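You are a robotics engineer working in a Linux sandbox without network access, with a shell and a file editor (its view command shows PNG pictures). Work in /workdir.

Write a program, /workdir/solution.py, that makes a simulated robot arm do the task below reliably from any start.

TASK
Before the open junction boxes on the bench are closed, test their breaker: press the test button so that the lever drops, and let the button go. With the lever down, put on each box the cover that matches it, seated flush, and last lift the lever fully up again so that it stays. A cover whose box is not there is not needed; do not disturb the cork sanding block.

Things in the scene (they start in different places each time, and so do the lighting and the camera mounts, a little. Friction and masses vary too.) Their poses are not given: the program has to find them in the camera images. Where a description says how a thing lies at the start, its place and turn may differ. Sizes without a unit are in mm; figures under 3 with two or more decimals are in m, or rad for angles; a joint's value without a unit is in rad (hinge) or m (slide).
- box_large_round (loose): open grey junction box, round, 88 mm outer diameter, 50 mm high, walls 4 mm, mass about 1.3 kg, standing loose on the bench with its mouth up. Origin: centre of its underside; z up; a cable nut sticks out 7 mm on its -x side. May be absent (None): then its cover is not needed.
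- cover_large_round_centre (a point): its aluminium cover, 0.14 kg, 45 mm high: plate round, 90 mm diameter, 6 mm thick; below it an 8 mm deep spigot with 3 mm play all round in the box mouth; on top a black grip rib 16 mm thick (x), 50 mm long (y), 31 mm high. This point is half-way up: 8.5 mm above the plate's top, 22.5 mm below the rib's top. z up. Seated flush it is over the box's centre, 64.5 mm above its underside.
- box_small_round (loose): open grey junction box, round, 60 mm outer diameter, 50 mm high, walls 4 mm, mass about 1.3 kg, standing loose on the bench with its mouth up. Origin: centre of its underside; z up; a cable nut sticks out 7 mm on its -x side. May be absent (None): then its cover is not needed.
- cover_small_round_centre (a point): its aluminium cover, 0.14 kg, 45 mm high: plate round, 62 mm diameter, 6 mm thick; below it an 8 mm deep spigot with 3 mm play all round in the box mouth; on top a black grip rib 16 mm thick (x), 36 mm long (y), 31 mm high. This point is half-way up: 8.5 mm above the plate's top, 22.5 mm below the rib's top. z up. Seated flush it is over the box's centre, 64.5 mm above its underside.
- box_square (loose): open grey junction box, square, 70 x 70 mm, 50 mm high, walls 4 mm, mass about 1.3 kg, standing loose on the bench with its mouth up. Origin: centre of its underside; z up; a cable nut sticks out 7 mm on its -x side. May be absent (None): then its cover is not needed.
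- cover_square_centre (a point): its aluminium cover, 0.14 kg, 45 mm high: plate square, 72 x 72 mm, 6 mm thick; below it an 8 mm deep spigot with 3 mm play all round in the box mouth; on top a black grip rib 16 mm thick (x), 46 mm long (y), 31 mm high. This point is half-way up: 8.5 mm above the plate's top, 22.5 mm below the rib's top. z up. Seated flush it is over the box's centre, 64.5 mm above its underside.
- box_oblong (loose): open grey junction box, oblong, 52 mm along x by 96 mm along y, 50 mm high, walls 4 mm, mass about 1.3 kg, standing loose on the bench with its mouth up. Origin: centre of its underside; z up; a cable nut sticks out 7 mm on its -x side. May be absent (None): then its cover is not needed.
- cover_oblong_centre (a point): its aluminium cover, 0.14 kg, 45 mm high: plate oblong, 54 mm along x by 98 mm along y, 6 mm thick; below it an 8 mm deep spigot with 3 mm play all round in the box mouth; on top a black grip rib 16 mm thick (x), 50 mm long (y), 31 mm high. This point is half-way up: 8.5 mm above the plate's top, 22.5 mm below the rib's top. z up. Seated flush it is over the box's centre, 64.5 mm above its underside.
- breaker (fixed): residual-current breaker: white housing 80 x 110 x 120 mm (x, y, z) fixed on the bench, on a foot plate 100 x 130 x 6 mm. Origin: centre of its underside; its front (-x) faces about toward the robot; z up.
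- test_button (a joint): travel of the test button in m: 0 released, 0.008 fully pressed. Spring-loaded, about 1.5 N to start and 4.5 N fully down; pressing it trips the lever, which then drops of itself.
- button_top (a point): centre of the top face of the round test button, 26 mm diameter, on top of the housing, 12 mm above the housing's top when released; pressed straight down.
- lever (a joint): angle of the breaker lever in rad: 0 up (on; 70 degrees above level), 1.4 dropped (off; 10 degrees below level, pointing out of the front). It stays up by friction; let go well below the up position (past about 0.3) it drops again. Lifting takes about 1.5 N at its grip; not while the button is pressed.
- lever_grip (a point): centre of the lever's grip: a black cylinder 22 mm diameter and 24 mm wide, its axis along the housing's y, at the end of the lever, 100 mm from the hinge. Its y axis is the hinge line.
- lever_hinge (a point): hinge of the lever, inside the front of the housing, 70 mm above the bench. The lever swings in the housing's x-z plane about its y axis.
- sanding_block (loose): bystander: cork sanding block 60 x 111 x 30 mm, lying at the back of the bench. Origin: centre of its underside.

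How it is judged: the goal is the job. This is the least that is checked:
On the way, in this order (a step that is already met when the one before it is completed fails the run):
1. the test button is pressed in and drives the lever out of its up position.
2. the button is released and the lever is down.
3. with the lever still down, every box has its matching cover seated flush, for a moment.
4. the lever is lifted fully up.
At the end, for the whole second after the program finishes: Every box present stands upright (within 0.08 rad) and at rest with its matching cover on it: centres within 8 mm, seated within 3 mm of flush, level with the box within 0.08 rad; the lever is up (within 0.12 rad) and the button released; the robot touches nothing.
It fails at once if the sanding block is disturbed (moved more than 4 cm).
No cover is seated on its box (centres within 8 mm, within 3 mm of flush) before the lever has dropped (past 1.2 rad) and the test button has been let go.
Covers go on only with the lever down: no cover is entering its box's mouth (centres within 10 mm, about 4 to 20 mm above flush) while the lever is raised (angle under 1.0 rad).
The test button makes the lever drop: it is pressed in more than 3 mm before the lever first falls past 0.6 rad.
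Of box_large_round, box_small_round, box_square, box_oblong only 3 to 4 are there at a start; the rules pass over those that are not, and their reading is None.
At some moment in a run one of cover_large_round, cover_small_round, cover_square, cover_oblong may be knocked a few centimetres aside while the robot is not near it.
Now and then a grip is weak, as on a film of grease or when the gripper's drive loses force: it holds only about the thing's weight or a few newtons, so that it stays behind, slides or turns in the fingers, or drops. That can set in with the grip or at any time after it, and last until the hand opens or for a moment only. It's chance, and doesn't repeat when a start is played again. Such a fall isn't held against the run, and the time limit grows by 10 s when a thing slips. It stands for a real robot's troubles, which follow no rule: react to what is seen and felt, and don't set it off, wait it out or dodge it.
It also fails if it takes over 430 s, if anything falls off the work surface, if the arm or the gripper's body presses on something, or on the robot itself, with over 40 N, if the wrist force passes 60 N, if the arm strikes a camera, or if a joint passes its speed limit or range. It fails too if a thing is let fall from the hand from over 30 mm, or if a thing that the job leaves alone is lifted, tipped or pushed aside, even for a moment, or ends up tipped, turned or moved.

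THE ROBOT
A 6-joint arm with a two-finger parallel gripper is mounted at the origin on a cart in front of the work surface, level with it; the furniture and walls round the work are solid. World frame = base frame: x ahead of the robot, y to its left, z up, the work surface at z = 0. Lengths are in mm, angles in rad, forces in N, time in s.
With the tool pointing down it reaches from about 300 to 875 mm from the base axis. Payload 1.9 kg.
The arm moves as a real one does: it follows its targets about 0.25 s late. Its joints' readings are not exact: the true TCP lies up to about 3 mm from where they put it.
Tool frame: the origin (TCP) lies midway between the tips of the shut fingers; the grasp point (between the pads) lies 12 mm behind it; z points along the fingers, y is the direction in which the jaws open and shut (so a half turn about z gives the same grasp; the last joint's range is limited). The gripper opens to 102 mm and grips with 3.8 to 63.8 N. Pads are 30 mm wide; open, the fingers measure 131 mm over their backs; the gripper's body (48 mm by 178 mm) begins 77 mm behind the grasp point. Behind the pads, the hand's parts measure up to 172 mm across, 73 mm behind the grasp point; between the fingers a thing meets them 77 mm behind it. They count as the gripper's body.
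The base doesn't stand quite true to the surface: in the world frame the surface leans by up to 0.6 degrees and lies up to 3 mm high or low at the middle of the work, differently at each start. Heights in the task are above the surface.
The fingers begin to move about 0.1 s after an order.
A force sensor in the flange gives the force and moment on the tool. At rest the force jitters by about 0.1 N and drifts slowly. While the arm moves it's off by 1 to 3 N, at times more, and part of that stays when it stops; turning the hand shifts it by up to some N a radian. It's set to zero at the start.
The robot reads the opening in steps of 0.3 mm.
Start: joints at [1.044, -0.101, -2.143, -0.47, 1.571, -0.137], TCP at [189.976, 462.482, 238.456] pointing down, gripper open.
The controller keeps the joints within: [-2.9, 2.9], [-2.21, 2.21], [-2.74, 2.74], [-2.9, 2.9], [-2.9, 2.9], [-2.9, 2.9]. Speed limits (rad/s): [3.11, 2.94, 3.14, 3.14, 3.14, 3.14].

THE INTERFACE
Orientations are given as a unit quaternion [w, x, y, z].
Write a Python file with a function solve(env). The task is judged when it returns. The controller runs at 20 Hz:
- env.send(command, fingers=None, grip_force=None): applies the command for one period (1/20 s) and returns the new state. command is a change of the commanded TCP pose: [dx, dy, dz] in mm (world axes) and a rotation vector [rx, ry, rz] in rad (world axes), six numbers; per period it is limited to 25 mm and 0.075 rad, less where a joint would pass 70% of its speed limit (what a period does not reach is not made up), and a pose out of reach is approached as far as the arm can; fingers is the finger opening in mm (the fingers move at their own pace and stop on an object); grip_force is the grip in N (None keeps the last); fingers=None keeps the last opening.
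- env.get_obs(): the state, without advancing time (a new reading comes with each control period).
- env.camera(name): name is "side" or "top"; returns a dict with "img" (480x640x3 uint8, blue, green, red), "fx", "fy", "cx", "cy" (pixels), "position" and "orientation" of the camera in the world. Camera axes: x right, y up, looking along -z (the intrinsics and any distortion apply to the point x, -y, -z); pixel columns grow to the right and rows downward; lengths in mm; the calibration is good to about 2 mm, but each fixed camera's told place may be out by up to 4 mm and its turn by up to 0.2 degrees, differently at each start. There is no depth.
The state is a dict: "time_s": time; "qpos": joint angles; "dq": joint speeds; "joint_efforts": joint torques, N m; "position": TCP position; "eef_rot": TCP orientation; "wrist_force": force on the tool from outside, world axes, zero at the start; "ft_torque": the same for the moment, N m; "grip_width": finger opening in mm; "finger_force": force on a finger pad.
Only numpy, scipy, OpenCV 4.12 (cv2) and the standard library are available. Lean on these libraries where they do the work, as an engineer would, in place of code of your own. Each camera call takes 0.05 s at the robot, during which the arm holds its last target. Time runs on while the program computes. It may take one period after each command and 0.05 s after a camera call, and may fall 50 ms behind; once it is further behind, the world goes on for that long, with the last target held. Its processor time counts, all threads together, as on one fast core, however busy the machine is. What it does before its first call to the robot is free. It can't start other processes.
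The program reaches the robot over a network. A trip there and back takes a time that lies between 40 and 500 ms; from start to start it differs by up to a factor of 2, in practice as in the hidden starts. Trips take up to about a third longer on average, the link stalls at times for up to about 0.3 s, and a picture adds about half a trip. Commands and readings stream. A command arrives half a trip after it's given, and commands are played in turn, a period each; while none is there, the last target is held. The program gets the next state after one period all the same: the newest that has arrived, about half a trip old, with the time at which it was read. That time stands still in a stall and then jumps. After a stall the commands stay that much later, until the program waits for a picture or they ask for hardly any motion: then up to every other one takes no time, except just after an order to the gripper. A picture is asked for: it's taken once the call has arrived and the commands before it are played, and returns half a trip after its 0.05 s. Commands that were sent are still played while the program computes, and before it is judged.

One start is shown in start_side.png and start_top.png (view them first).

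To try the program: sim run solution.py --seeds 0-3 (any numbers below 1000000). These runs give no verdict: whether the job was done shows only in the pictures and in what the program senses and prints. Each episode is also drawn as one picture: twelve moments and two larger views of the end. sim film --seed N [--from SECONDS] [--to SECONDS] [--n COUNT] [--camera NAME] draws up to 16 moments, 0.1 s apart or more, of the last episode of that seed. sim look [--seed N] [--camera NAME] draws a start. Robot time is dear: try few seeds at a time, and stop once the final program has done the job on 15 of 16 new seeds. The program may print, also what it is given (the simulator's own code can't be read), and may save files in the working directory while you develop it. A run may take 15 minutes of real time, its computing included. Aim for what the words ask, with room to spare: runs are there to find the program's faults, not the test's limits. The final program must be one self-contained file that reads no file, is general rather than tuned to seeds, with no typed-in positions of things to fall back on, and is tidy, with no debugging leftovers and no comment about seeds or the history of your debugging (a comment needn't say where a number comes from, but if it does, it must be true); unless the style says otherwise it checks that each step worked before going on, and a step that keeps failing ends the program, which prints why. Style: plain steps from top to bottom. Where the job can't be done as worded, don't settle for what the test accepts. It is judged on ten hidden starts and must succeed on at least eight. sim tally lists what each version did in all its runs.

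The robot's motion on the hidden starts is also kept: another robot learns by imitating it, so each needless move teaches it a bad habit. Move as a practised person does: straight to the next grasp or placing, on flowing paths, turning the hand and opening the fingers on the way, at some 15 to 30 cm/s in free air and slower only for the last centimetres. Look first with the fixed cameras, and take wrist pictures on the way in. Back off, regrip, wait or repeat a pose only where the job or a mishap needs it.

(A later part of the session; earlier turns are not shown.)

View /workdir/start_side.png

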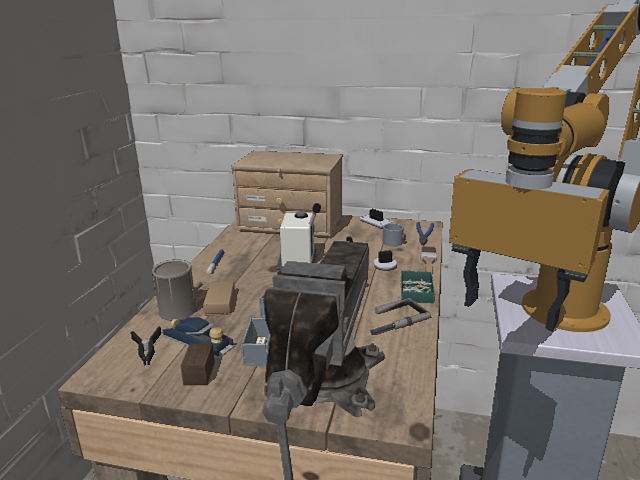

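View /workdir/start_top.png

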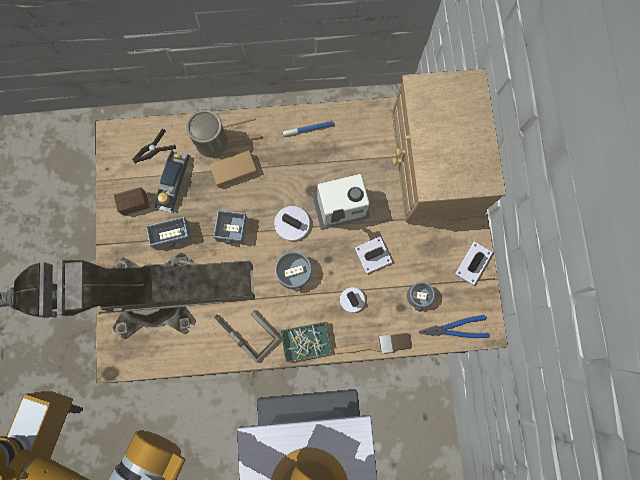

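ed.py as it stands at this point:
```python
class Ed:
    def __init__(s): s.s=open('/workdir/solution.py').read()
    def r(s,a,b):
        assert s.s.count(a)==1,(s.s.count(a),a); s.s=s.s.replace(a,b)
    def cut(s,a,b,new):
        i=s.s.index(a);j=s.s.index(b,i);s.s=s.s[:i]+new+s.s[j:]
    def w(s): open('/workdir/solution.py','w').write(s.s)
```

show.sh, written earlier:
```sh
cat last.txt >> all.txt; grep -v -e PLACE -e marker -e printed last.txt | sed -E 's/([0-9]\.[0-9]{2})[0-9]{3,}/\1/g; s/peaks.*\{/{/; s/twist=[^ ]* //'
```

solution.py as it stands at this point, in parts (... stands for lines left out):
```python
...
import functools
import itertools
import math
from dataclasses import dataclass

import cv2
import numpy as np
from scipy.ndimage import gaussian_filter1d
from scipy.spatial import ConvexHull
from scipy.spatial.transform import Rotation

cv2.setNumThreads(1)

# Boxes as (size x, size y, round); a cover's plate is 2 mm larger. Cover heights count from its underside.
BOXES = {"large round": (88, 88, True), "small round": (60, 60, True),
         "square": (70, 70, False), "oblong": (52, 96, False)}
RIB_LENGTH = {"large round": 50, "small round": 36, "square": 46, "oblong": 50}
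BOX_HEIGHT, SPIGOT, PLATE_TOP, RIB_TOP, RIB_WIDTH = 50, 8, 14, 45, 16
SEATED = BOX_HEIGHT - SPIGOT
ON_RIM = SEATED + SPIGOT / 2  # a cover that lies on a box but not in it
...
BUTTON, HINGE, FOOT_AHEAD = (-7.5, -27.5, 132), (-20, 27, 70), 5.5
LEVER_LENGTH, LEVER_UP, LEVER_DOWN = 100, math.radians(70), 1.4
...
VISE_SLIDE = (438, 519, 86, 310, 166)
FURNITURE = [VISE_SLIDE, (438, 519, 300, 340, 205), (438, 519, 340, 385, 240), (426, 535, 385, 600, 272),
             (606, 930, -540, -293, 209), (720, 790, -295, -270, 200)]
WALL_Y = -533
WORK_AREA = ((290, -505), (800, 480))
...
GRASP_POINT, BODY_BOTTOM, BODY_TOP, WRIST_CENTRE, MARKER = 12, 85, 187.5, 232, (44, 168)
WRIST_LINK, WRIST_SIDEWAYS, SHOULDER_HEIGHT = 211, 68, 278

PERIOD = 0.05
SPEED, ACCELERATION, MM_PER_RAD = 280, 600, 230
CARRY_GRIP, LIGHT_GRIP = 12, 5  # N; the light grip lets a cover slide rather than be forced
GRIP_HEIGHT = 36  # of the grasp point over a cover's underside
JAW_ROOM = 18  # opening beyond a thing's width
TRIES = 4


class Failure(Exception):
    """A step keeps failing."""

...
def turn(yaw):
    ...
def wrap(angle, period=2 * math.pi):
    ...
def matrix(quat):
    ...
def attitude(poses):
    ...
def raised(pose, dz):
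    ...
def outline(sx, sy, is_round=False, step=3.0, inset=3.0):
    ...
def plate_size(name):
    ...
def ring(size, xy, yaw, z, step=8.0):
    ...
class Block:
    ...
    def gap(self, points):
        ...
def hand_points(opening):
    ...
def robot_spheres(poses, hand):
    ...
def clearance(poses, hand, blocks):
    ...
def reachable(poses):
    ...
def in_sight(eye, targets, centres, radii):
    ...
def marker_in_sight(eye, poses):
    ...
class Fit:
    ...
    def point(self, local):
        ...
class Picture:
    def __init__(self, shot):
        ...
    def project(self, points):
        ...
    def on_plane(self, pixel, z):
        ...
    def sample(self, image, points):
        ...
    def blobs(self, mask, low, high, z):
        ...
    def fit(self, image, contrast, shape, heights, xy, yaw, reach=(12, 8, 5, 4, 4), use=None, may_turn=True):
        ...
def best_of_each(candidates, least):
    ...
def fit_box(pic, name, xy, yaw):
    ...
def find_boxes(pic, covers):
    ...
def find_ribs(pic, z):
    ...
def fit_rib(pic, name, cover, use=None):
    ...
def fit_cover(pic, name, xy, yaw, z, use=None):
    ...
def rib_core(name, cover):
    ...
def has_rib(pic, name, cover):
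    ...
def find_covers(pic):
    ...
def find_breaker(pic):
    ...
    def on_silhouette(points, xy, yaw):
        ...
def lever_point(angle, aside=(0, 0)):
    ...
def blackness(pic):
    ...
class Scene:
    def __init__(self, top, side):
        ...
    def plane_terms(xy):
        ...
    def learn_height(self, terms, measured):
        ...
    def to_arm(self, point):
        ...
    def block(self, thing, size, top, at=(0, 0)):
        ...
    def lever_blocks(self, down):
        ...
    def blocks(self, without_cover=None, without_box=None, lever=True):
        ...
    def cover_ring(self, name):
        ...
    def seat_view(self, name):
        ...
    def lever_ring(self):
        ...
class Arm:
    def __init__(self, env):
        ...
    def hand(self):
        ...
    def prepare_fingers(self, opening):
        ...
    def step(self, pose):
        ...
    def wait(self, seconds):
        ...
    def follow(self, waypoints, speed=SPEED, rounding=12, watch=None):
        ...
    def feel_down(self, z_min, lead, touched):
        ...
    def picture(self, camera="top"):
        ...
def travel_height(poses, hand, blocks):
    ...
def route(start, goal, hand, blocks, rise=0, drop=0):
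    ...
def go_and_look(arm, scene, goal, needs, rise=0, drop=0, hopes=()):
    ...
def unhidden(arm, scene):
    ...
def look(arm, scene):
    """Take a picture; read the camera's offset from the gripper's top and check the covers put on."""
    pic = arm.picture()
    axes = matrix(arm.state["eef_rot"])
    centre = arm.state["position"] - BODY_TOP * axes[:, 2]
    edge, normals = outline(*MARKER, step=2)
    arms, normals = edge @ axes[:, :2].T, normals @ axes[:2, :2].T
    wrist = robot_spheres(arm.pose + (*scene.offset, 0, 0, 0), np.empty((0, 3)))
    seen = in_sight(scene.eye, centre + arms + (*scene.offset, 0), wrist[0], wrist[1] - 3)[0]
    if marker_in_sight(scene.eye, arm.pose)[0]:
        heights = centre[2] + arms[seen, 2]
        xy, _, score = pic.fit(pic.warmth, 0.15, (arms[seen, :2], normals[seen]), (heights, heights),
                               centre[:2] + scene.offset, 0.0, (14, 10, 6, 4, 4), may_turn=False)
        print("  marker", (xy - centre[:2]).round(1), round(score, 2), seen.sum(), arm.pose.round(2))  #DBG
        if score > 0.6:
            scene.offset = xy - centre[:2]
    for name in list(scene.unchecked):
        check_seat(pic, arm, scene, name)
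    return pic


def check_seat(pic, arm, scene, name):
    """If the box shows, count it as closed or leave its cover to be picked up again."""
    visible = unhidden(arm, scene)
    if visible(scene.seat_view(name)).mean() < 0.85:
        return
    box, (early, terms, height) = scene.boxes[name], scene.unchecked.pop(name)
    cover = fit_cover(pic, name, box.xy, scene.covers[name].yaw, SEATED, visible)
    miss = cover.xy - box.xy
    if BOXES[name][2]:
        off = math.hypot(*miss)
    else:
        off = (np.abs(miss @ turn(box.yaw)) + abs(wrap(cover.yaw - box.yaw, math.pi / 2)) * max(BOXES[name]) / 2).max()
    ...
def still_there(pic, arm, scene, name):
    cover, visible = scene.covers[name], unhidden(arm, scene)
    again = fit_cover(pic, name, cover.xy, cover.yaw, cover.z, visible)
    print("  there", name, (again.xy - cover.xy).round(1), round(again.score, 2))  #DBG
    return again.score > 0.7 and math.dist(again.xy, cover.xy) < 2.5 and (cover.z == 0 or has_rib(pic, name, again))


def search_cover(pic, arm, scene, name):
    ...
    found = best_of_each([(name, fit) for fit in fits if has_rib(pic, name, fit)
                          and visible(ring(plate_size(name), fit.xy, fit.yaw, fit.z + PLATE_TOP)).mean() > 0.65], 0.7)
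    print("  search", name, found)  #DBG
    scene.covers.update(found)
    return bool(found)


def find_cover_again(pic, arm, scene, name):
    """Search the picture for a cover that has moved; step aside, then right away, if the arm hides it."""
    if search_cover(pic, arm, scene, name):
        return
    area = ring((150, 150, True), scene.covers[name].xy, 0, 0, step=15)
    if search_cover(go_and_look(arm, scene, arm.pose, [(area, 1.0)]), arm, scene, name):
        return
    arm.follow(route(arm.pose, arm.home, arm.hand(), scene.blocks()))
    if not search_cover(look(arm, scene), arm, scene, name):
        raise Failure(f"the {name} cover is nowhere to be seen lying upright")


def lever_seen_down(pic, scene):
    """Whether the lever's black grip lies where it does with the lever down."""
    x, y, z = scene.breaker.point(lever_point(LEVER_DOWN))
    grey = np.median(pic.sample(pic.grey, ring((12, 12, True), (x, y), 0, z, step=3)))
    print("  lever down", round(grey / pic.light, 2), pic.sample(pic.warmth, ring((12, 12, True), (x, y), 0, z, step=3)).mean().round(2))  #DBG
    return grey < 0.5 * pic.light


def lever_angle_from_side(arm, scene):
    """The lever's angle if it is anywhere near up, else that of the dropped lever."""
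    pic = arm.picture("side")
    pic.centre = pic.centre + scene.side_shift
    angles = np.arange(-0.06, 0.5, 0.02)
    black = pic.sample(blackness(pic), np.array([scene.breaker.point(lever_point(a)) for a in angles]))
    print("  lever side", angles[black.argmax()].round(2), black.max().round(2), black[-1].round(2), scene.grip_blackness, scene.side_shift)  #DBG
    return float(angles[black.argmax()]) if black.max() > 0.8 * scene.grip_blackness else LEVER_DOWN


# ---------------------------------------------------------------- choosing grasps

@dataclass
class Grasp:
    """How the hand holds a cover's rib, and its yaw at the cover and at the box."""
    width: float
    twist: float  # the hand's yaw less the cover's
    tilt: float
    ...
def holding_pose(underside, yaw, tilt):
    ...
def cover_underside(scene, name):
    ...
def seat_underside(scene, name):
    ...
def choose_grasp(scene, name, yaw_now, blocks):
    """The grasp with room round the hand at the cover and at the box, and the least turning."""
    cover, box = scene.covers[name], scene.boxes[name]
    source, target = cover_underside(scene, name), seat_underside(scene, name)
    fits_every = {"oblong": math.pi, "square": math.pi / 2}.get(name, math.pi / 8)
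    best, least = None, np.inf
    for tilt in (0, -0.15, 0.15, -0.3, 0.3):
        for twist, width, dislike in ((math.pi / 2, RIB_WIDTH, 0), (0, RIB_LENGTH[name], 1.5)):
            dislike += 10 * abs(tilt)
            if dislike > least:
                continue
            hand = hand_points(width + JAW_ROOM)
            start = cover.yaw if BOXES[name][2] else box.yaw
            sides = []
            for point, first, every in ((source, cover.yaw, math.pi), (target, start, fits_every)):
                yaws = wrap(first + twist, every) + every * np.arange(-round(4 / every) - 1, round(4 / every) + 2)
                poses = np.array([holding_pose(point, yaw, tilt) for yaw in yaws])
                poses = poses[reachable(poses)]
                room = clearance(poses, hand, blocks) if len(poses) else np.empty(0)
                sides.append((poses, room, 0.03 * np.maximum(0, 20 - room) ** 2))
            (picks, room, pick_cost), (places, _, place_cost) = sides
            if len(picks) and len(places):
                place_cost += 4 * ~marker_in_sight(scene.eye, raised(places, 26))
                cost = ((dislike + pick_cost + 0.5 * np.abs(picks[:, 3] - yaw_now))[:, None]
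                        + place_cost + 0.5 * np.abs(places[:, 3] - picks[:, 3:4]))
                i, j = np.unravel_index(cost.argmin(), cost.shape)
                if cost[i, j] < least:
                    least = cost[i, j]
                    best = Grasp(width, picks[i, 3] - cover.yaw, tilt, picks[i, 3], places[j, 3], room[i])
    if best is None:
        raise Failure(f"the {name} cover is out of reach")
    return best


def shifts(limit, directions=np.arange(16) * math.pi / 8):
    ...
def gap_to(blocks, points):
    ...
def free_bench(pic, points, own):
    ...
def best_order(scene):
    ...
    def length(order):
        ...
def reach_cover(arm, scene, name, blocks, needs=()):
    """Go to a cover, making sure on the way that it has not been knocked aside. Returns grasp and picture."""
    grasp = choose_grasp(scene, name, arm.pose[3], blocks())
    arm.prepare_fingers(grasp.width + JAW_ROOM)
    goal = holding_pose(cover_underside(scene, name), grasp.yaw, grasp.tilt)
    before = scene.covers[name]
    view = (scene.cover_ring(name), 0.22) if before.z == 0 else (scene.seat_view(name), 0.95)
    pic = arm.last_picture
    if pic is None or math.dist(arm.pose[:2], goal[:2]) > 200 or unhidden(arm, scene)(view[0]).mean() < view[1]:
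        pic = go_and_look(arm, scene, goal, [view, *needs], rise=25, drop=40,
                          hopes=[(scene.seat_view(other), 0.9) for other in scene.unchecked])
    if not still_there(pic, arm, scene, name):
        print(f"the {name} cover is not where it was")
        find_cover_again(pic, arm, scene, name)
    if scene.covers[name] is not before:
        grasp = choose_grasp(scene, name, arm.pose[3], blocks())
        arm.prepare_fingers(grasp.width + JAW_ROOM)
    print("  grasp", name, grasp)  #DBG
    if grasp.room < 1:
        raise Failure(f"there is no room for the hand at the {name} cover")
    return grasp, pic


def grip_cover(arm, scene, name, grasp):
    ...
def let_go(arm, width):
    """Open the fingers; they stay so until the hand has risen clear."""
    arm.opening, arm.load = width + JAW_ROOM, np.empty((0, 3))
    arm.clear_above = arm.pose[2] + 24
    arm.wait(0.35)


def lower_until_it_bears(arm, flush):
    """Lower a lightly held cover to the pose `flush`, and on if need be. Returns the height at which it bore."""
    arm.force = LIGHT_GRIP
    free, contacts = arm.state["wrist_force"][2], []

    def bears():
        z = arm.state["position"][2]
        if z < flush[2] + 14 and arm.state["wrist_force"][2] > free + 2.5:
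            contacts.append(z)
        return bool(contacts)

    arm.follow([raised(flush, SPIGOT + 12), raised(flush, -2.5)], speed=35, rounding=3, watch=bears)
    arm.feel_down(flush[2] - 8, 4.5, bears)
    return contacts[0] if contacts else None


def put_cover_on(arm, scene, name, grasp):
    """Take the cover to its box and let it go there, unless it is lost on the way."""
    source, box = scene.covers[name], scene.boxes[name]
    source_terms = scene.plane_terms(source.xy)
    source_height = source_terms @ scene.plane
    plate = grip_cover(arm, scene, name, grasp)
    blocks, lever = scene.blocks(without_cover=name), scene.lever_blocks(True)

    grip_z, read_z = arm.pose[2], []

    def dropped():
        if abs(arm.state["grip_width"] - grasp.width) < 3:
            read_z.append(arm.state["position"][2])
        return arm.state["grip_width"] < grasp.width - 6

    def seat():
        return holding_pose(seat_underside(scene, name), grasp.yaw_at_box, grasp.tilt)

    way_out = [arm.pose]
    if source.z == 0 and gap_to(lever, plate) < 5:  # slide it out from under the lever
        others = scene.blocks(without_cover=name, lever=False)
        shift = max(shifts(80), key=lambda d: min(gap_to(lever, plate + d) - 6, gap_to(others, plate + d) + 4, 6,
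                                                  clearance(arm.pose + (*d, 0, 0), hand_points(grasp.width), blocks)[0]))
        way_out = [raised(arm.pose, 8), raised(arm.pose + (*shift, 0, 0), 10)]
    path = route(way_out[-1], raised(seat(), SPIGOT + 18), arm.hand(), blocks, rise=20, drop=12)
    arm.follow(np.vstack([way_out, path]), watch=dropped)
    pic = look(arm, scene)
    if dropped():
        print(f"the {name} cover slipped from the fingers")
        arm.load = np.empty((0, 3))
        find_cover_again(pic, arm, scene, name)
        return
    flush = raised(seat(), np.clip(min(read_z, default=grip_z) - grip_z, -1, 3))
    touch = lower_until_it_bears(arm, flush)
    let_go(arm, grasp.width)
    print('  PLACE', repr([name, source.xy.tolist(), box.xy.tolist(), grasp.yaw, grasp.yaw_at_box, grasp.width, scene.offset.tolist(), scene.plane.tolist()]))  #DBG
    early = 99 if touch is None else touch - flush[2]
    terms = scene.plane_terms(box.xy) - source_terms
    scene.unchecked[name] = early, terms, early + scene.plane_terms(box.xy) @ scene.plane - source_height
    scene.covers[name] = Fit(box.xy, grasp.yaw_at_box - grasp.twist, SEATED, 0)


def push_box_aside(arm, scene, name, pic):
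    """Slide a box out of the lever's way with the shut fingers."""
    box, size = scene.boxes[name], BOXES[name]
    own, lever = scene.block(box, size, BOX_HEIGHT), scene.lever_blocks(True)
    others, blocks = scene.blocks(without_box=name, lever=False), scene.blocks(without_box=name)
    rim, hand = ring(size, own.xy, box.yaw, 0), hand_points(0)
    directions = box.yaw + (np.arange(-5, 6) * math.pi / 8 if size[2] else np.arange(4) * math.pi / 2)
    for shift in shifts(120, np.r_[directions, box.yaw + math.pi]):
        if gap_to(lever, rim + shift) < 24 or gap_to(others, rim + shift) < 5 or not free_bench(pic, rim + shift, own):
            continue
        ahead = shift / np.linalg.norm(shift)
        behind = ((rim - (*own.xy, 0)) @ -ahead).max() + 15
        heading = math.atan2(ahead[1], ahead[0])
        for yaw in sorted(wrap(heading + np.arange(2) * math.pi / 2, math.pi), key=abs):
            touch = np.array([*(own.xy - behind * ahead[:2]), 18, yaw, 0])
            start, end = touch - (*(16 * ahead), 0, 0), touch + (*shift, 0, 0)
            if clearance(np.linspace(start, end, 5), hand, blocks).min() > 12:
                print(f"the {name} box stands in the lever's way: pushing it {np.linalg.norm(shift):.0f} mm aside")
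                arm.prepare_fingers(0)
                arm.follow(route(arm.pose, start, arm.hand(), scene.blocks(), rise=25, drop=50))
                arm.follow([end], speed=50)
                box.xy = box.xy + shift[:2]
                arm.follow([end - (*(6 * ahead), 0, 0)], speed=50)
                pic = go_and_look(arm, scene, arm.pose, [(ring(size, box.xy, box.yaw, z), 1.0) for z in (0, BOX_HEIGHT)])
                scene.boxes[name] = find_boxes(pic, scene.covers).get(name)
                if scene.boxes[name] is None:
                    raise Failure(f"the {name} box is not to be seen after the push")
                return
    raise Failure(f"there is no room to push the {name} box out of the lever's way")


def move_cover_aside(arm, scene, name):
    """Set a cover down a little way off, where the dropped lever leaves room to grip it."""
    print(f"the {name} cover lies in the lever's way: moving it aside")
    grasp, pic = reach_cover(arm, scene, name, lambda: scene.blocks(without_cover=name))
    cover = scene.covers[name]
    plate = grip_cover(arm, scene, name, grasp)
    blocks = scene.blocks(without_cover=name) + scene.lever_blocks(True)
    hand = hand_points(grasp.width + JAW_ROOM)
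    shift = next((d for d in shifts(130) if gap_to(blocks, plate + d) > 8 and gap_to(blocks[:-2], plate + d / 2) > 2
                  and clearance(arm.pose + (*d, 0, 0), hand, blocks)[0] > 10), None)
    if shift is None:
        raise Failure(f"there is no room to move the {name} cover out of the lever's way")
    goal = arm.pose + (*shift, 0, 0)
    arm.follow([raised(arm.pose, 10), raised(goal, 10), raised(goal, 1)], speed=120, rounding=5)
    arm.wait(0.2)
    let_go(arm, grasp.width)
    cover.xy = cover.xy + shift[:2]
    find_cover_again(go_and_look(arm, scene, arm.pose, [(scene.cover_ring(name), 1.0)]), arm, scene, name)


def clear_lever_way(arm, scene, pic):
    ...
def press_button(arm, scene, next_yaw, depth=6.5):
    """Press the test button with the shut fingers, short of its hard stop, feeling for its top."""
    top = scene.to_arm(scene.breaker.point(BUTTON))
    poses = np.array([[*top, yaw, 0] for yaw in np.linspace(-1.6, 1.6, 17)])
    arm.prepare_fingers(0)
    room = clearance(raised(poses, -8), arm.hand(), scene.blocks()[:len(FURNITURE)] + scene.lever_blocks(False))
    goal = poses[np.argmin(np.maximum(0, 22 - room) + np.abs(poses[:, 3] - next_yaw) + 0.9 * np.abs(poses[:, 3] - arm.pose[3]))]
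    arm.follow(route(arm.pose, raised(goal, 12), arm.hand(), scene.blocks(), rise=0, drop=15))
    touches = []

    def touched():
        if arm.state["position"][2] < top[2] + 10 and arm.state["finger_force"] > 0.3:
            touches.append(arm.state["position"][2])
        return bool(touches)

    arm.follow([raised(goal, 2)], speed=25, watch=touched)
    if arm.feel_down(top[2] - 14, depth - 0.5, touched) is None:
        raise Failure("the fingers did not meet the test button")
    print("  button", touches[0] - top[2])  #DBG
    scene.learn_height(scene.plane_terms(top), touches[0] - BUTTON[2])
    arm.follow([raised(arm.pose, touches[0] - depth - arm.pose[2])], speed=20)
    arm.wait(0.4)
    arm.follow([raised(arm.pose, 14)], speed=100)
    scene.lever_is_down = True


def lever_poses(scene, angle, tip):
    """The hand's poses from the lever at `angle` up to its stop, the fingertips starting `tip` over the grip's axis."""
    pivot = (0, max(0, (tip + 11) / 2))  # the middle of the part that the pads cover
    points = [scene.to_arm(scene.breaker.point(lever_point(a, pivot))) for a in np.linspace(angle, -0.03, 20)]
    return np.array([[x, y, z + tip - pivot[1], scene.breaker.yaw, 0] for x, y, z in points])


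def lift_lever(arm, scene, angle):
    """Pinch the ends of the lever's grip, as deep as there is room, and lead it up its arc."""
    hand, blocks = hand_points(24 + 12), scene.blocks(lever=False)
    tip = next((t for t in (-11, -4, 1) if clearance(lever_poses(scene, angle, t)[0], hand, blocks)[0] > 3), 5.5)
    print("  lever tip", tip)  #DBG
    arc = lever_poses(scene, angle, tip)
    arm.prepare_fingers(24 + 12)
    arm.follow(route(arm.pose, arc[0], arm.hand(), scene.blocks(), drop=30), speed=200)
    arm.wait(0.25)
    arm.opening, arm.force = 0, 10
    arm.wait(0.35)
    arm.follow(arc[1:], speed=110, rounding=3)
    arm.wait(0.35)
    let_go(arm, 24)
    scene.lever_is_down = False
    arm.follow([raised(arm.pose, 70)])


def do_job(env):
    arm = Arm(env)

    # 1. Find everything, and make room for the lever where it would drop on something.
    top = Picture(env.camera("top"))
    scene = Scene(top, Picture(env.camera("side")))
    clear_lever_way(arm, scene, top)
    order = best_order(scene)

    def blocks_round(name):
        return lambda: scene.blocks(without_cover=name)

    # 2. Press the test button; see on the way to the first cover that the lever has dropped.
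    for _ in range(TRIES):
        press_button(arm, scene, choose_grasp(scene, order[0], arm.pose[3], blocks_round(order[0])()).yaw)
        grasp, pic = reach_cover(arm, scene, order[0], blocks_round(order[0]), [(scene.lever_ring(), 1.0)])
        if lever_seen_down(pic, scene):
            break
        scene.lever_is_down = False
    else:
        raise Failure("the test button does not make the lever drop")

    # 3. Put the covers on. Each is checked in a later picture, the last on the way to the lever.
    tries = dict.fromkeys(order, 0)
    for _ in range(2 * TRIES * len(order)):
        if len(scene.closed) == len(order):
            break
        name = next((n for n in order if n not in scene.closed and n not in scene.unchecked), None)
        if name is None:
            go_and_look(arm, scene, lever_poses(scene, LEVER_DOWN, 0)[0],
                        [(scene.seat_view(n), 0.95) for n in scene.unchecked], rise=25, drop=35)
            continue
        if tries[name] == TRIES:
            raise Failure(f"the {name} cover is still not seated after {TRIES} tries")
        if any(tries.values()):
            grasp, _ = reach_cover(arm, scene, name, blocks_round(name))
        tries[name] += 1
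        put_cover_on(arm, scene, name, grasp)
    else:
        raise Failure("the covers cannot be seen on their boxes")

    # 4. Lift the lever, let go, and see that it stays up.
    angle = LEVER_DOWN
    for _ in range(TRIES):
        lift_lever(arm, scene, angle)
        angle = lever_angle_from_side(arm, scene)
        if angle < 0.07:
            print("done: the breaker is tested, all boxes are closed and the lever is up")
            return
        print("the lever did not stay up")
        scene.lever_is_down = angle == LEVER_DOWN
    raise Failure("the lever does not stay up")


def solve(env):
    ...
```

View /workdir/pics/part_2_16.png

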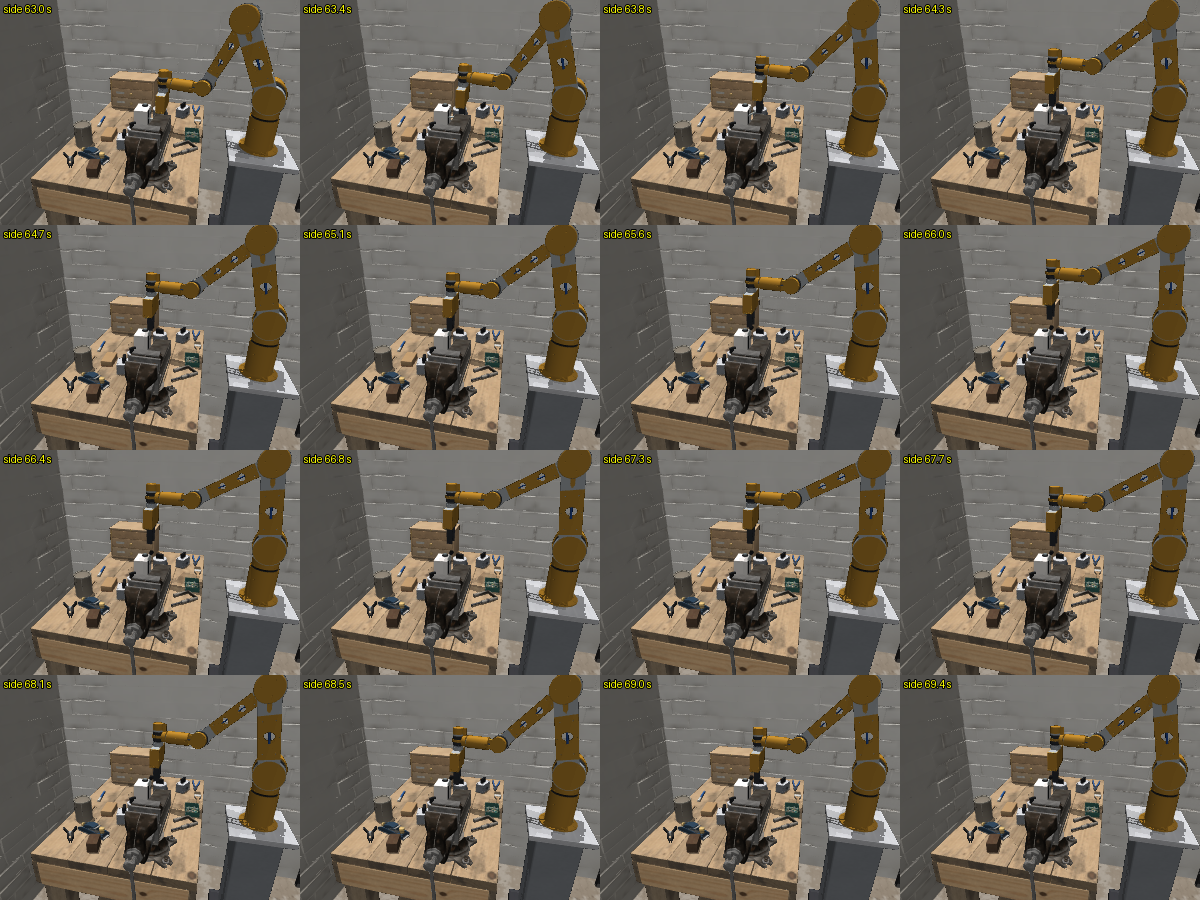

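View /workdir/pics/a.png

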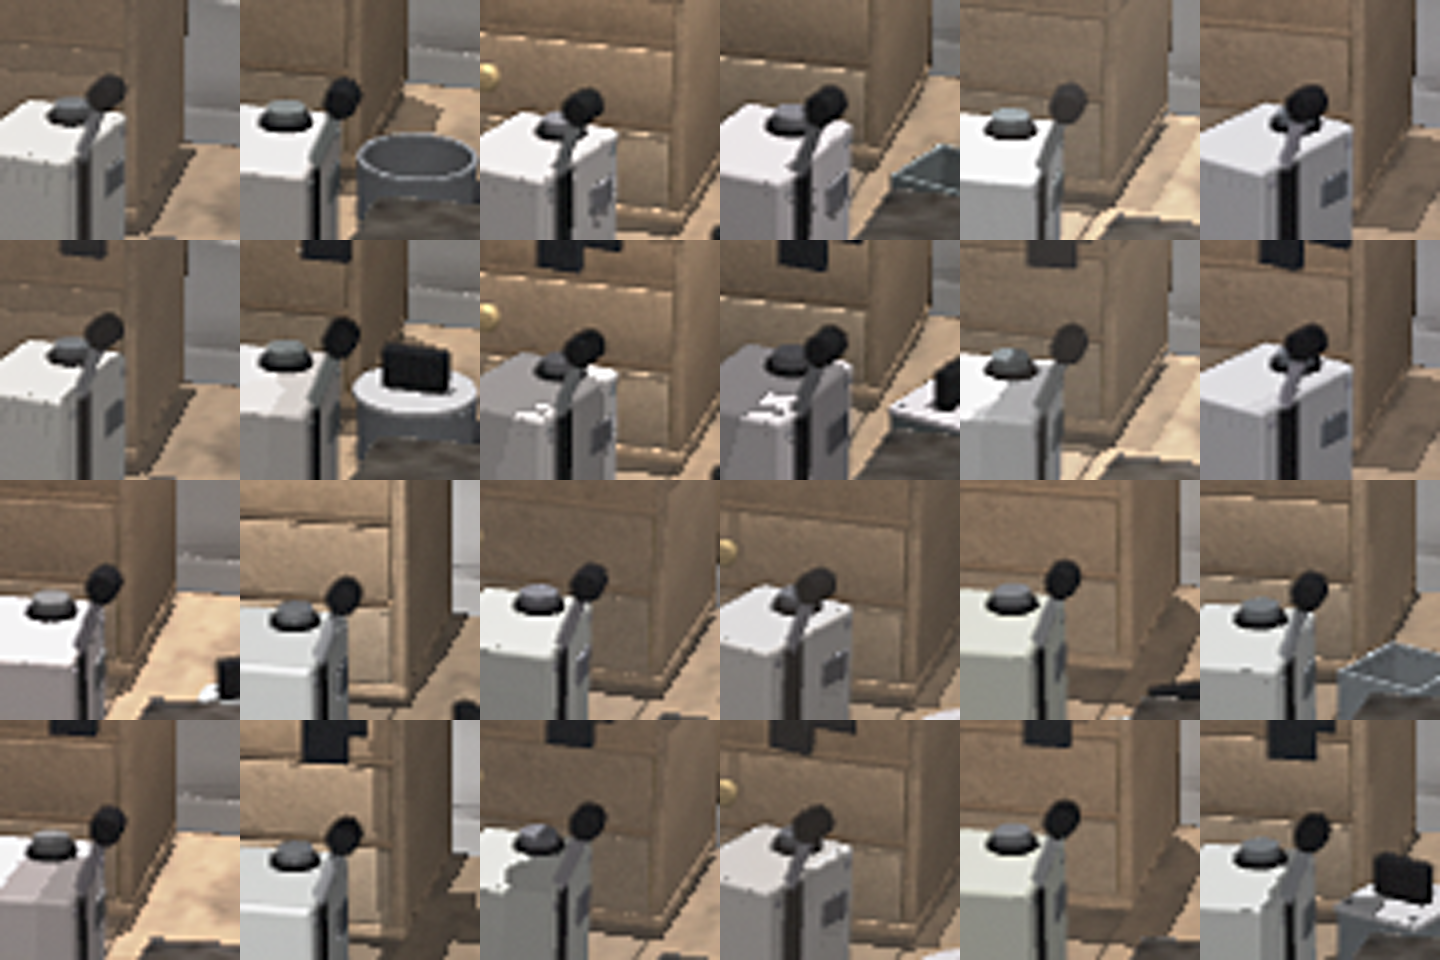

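```bash
cd /workdir; python3 - <<'E'
from ed import *
e=Ed()
e.cut("def lever_seen_down","# ---------------------------------------------------------------- choosing",'''def lever_seen_down(pic, scene):
    """Whether the lever's black grip lies where it does with the lever down."""
    x, y, z = scene.breaker.point(lever_point(LEVER_DOWN))
    grey, warmth = (np.median(pic.sample(image, ring((12, 12, True), (x, y), 0, z, step=3)))
                    for image in (pic.grey, pic.warmth))
    print("  lever down", round(grey / pic.light, 2), round(warmth - pic.wood, 2))  #DBG
    return grey < 0.55 * pic.light and warmth < pic.wood - 0.03


def lever_angle_from_side(arm, scene):
    """The angle of the first black spot along the part of the arc where the lever can stay, or None."""
    pic = arm.picture("side")
    pic.centre = pic.centre + scene.side_shift
    angles = np.arange(-0.08, 0.36, 0.02)
    black = pic.sample(blackness(pic), np.array([scene.breaker.point(lever_point(a)) for a in angles]))
    peaks, _ = find_peaks(black, height=0.75 * scene.grip_blackness)
    print("  lever side", angles[peaks].round(2), black.max().round(2), scene.grip_blackness)  #DBG
    return angles[peaks[0]] if len(peaks) else None


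''')
e.r("from scipy.spatial import ConvexHull","from scipy.signal import find_peaks\nfrom scipy.spatial import ConvexHull")
e.r("np.linspace(angle, -0.03, 20)","np.linspace(angle, -0.05, 20)")
e.r('''    arm.follow(arc[1:], speed=110, rounding=3)
''','''    arm.follow(arc[1:], speed=110, rounding=3, watch=lambda: arm.state["grip_width"] < 15)
''')
e.r("    scene.lever_is_down = False\n    arm.follow([raised(arm.pose, 70)])","    arm.follow([raised(arm.pose, max(30, arc[-1, 2] + 65 - arm.pose[2]))])")
e.cut("        if angle < 0.07:","    raise Failure(\"the lever does not stay up\")",'''        if angle is not None and angle < 0.07:
            print("done: the breaker is tested, all boxes are closed and the lever is up")
            return
        print("the lever did not stay up")
        if lever_seen_down(go_and_look(arm, scene, arm.pose, [(scene.lever_ring(), 1.0)]), scene):
            angle = LEVER_DOWN
        elif angle is None:
            raise Failure("the lever is to be seen neither up nor down")
''')
e.r('''    arm.follow(route(arm.pose, arc[0], arm.hand(), scene.blocks(), drop=30), speed=200)''','''    arm.follow(route(arm.pose, arc[0], arm.hand(), scene.blocks(), drop=35), speed=200)''')
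# placing
e.cut("def lower_until_it_bears","def push_box_aside",'''def lower_until_it_bears(arm, flush):
    """Lower a held cover to the pose `flush`, and on if need be. Returns the height at which it bore, or None."""
    free, contacts = arm.state["wrist_force"][2], []

    def bears():
        if arm.pose[2] < flush[2] + SPIGOT:
            arm.force = LIGHT_GRIP
        if arm.state["wrist_force"][2] > free + 2.5:
            contacts.append(arm.state["position"][2])
        return bool(contacts)

    arm.follow([raised(flush, HOVER - 3), raised(flush, -2.5)], speed=25, rounding=2, watch=bears)
    arm.feel_down(flush[2] - 8, 4.5, bears)
    return contacts[0] if contacts else None


def way_from_under_lever(arm, scene, plate, width):
    """Waypoints that slide a gripped cover out sideways if it cannot be lifted for the lever."""
    lever, others = scene.lever_blocks(True), scene.blocks(lever=False)
    if plate[0, 2] > 20 or gap_to(lever, plate) > 5:
        return [arm.pose]
    moves = np.array(shifts(80))
    room = clearance(arm.pose + np.pad(moves, ((0, 0), (0, 2))), hand_points(width), others + lever)
    room = [min(r, gap_to(lever, plate + d) - 6, gap_to(others, plate + d) + 4, 6) for r, d in zip(room, moves)]
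    return [raised(arm.pose, 8), raised(arm.pose + (*moves[np.argmax(room)], 0, 0), 10)]


def put_cover_on(arm, scene, name, grasp):
    """Take the cover to its box and let it go there, or find it again if it is lost on the way."""
    plate = grip_cover(arm, scene, name, grasp)
    source, box = scene.covers.pop(name), scene.boxes[name]
    grip_z, held_at, lost_at = arm.pose[2], [], []

    def dropped():
        if arm.state["grip_width"] < grasp.width - 6:
            lost_at.append(arm.state["position"][:2])
        elif arm.state["grip_width"] < grasp.width + 3:
            held_at.append(arm.state["position"][2])
        return bool(lost_at)

    def seat():
        return holding_pose(seat_underside(scene, name), grasp.yaw_at_box, grasp.tilt)

    way_out = way_from_under_lever(arm, scene, plate, grasp.width)
    path = route(way_out[-1], raised(seat(), HOVER), arm.hand(), scene.blocks(), rise=20, drop=22)
    if arm.follow(np.vstack([way_out, path]), watch=dropped):
        look(arm, scene)
    if dropped():
        print(f"the {name} cover slipped from the fingers")
        arm.load = np.empty((0, 3))
        arm.prepare_fingers(grasp.width + JAW_ROOM)
        scene.covers[name] = Fit(lost_at[0] + scene.offset, source.yaw, 0, 0)
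        find_cover_again(arm, scene, name)
        return

    flush = raised(seat(), np.clip(min(held_at, default=grip_z) - grip_z, -1, 3))  # the arm stops a little short
    bore = lower_until_it_bears(arm, flush)
    let_go(arm, grasp.width)
    early = np.inf if bore is None else bore - flush[2]
    terms = scene.plane_terms(box.xy) - scene.plane_terms(source.xy)
    print('  PLACE', repr([name, source.xy.tolist(), box.xy.tolist(), grasp.yaw, grasp.yaw_at_box, grasp.width, scene.offset.tolist(), scene.plane.tolist()]))  #DBG
    scene.unchecked[name] = early, terms * (source.z == 0), early + terms @ scene.plane
    scene.covers[name] = Fit(box.xy, grasp.yaw_at_box - grasp.twist, SEATED, 0)


''')
e.r("JAW_ROOM = 18","HOVER = 18  # over flush: a cover that slips from here stays between the pads\nJAW_ROOM = 18")
e.r("raised(places, 26)","raised(places, HOVER)")
e.cut("def find_cover_again","def lever_seen_down",'''def find_cover_again(arm, scene, name):
    """Search for a cover that has moved: in the picture at hand, then from beside it, then from far off."""
    if arm.last_picture and search_cover(arm.last_picture, arm, scene, name):
        return
    xy = scene.covers[name].xy
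    above = np.array([*xy, max(arm.pose[2], 120), *arm.pose[3:]])
    area = ring((130, 130, True), xy, 0, 0, step=15)
    if search_cover(go_and_look(arm, scene, above, [(area, 0.9)], rise=25), arm, scene, name):
        return
    arm.follow(route(arm.pose, arm.home, arm.hand(), scene.blocks()))
    if not search_cover(look(arm, scene), arm, scene, name):
        raise Failure(f"the {name} cover is nowhere to be seen lying upright")


''')
e.r("        find_cover_again(pic, arm, scene, name)\n","        find_cover_again(arm, scene, name)\n")
e.r("    find_cover_again(go_and_look(arm, scene, arm.pose, [(scene.cover_ring(name), 1.0)]), arm, scene, name)","    find_cover_again(arm, scene, name)")
e.r('''        check_seat(pic, arm, scene, name)
    return pic''','''        check_seat(pic, arm, scene, name)
    visible = unhidden(arm, scene)
    for name, cover in list(scene.covers.items()):
        if cover.z == 0 and visible(scene.cover_ring(name)).all() and not still_there(pic, arm, scene, name):
            print("  moved", name)  #DBG
            search_cover(pic, arm, scene, name)
    return pic''')
e.r("from the gripper's top and check the covers put on.","from the gripper's top and check the covers that show.")
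e.r('''    print("  there", name, (again.xy - cover.xy).round(1), round(again.score, 2))  #DBG
''','''    if again.score < 0.93: print("  there", name, (again.xy - cover.xy).round(1), round(again.score, 2))  #DBG
''')
e.r('''    touches = []

    def touched():
        if arm.state["position"][2] < top[2] + 10 and arm.state["finger_force"] > 0.3:
            touches.append(arm.state["position"][2])
        return bool(touches)
''','''    touches, forces = [], []

    def touched():
        if arm.state["position"][2] < top[2] + 11:
            forces.append(arm.state["wrist_force"][2])
            if arm.state["finger_force"] > 0.3 or forces[-1] > forces[0] + 3.5:
                touches.append(arm.state["position"][2])
        return bool(touches)
''')
e.w()
E
cat > par.sh <<'E'
p=$1; shift; rm -f last.txt; for s in "$@"; do sim run $p --seeds $s > l_$s.txt & done; wait; for s in "$@"; do cat l_$s.txt >> last.txt; rm l_$s.txt; done; sh show.sh | grep -v '^1 run'
E
sh par.sh dev.py 16 119 32 34
```

```text
seed 16: ran (68.24 s, 0.63 s of it while the program computed)
  {'wrist_N': 10.83, 'joint_speed': 0.36}
    /workdir/data/run_1799217121027339917.pkl
    1.4 the small round cover lies in the lever's way: moving it aside
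    5.8   grasp small round Grasp(width=36, tilt=0, yaw=2.37, yaw_at_box=2.37, room=12.50)
    12.3   search small round {'small round': Fit(xy=array([496.9 ,  -6.83]), yaw=-0.76, z=0, score=1.0)}
    15.9   button 4.09
    19.8   grasp square Grasp(width=16, tilt=0, yaw=1.62, yaw_at_box=1.75, room=57.69)
    19.8   lever down 0.21 -0.25
    30.3   seat square [-0.3  0.4] off 0.7 early -0.6 score 1.00
    30.3   grasp oblong Grasp(width=16, tilt=0, yaw=1.09, yaw_at_box=1.18, room=28.33)
    41.2   grasp large round Grasp(width=16, tilt=0, yaw=0.69, yaw_at_box=-0.08, room=23.00)
    46.0   seat oblong [1.1 0. ] off 1.2 early 0.8 score 1.00
    51.0   seat large round [1.5 0.3] off 1.5 early -0.6 score 1.00
    51.0   grasp small round Grasp(width=36, tilt=0, yaw=-0.76, yaw_at_box=-0.76, room=15.68)
    60.8   seat small round [ 1.1 -0.5] off 1.2 early 0.2 score 1.00
    60.8   lever tip -11
    66.8   lever side [-0.02] 0.73 0.71
    66.8 done: the breaker is tested, all boxes are closed and the lever is up
seed 16 drawn, picture: /workdir/pics/film_23_16.png
seed 119: ran (57.38 s, 0.47 s of it while the program computed)
  {'wrist_N': 18.16, 'joint_speed': 0.37}
    /workdir/data/run_1799217121642145772.pkl
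    1.0 the small round box stands in the lever's way: pushing it 62 mm aside
    13.6   button 0.15
    17.7   grasp large round Grasp(width=16, tilt=0, yaw=-0.63, yaw_at_box=-0.63, room=54.13)
    17.7   lever down 0.23 -0.2
    29.8   seat large round [1.5 0.6] off 1.6 early 3.5 score 1.00
    29.8   grasp small round Grasp(width=16, tilt=0, yaw=-0.33, yaw_at_box=-0.33, room=26.90)
    39.5   seat small round [1.5 0.6] off 1.6 early 0.5 score 1.00
    39.5   grasp square Grasp(width=16, tilt=0, yaw=0.88, yaw_at_box=1.42, room=29.23)
    50.1   seat square [ 2.  -3.5] off 3.2 early 0.7 score 0.92
    50.1   lever tip 5.5
    55.9   lever side [0.] 0.74 0.74
    55.9 done: the breaker is tested, all boxes are closed and the lever is up
seed 119 drawn, picture: /workdir/pics/film_24_119.png
seed 32: ran (54.83 s, 0.4 s of it while the program computed)
  {'wrist_N': 10.79, 'joint_speed': 0.3}
    /workdir/data/run_1799217121416120067.pkl
    5.8   button 3.61
    9.8   grasp small round Grasp(width=16, tilt=0, yaw=1.31, yaw_at_box=1.31, room=57.34)
    9.8   lever down 0.17 -0.23
    19.9   seat small round [0.1 0.2] off 0.2 early -0.0 score 1.00
    19.9   grasp oblong Grasp(width=16, tilt=0, yaw=1.98, yaw_at_box=1.40, room=36.07)
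    29.8   seat oblong [-3.2  1.3] off 3.6 early 3.7 score 1.00
    29.8 the oblong cover is not seated
    29.8   grasp square Grasp(width=16, tilt=0, yaw=0.68, yaw_at_box=0.29, room=58.51)
    39.2   seat square [0.8 1.2] off 1.3 early 0.2 score 1.00
    39.2   grasp oblong Grasp(width=50, tilt=0, yaw=-0.15, yaw_at_box=-0.16, room=19.99)
    47.7   seat oblong [0.2 0.2] off 0.4 early 3.9 score 1.00
    47.7   lever tip -11
    53.4   lever side [0.] 0.6 0.57
    53.4 done: the breaker is tested, all boxes are closed and the lever is up
seed 32 drawn, picture: /workdir/pics/film_25_32.png
seed 34: ran (62.95 s, 0.44 s of it while the program computed)
  {'wrist_N': 10.82, 'joint_speed': 0.35}
    /workdir/data/run_1799217121680211247.pkl
    1.4 the oblong box stands in the lever's way: pushing it 26 mm aside
    13.7   button -1.30
    18.3   grasp square Grasp(width=16, tilt=-0.15, yaw=-0.78, yaw_at_box=-1.09, room=60.49)
    18.3   lever down 0.42 -0.08
    29.0   seat square [ 1.5 -0.6] off 1.3 early -0.8 score 1.00
    29.0   grasp large round Grasp(width=16, tilt=0, yaw=-0.75, yaw_at_box=-0.75, room=62.17)
    32.3 the large round cover slipped from the fingers
    34.3   search large round {'large round': Fit(xy=array([ 409.47, -182.83]), yaw=0.81, z=0, score=1.0)}
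    34.4   grasp large round Grasp(width=16, tilt=0, yaw=-0.75, yaw_at_box=-0.75, room=61.97)
    44.8   grasp oblong Grasp(width=16, tilt=0, yaw=-1.68, yaw_at_box=-1.02, room=18.03)
    49.9   seat large round [ 1.6 -0.3] off 1.7 early 0.2 score 1.00
    55.2   seat oblong [ 1.3 -0.6] off 1.4 early -0.5 score 1.00
    55.2   lever tip -11
    61.5   lever side [0.] 0.55 0.52
    61.5 done: the breaker is tested, all boxes are closed and the lever is up
seed 34 drawn, picture: /workdir/pics/film_22_34.png
```

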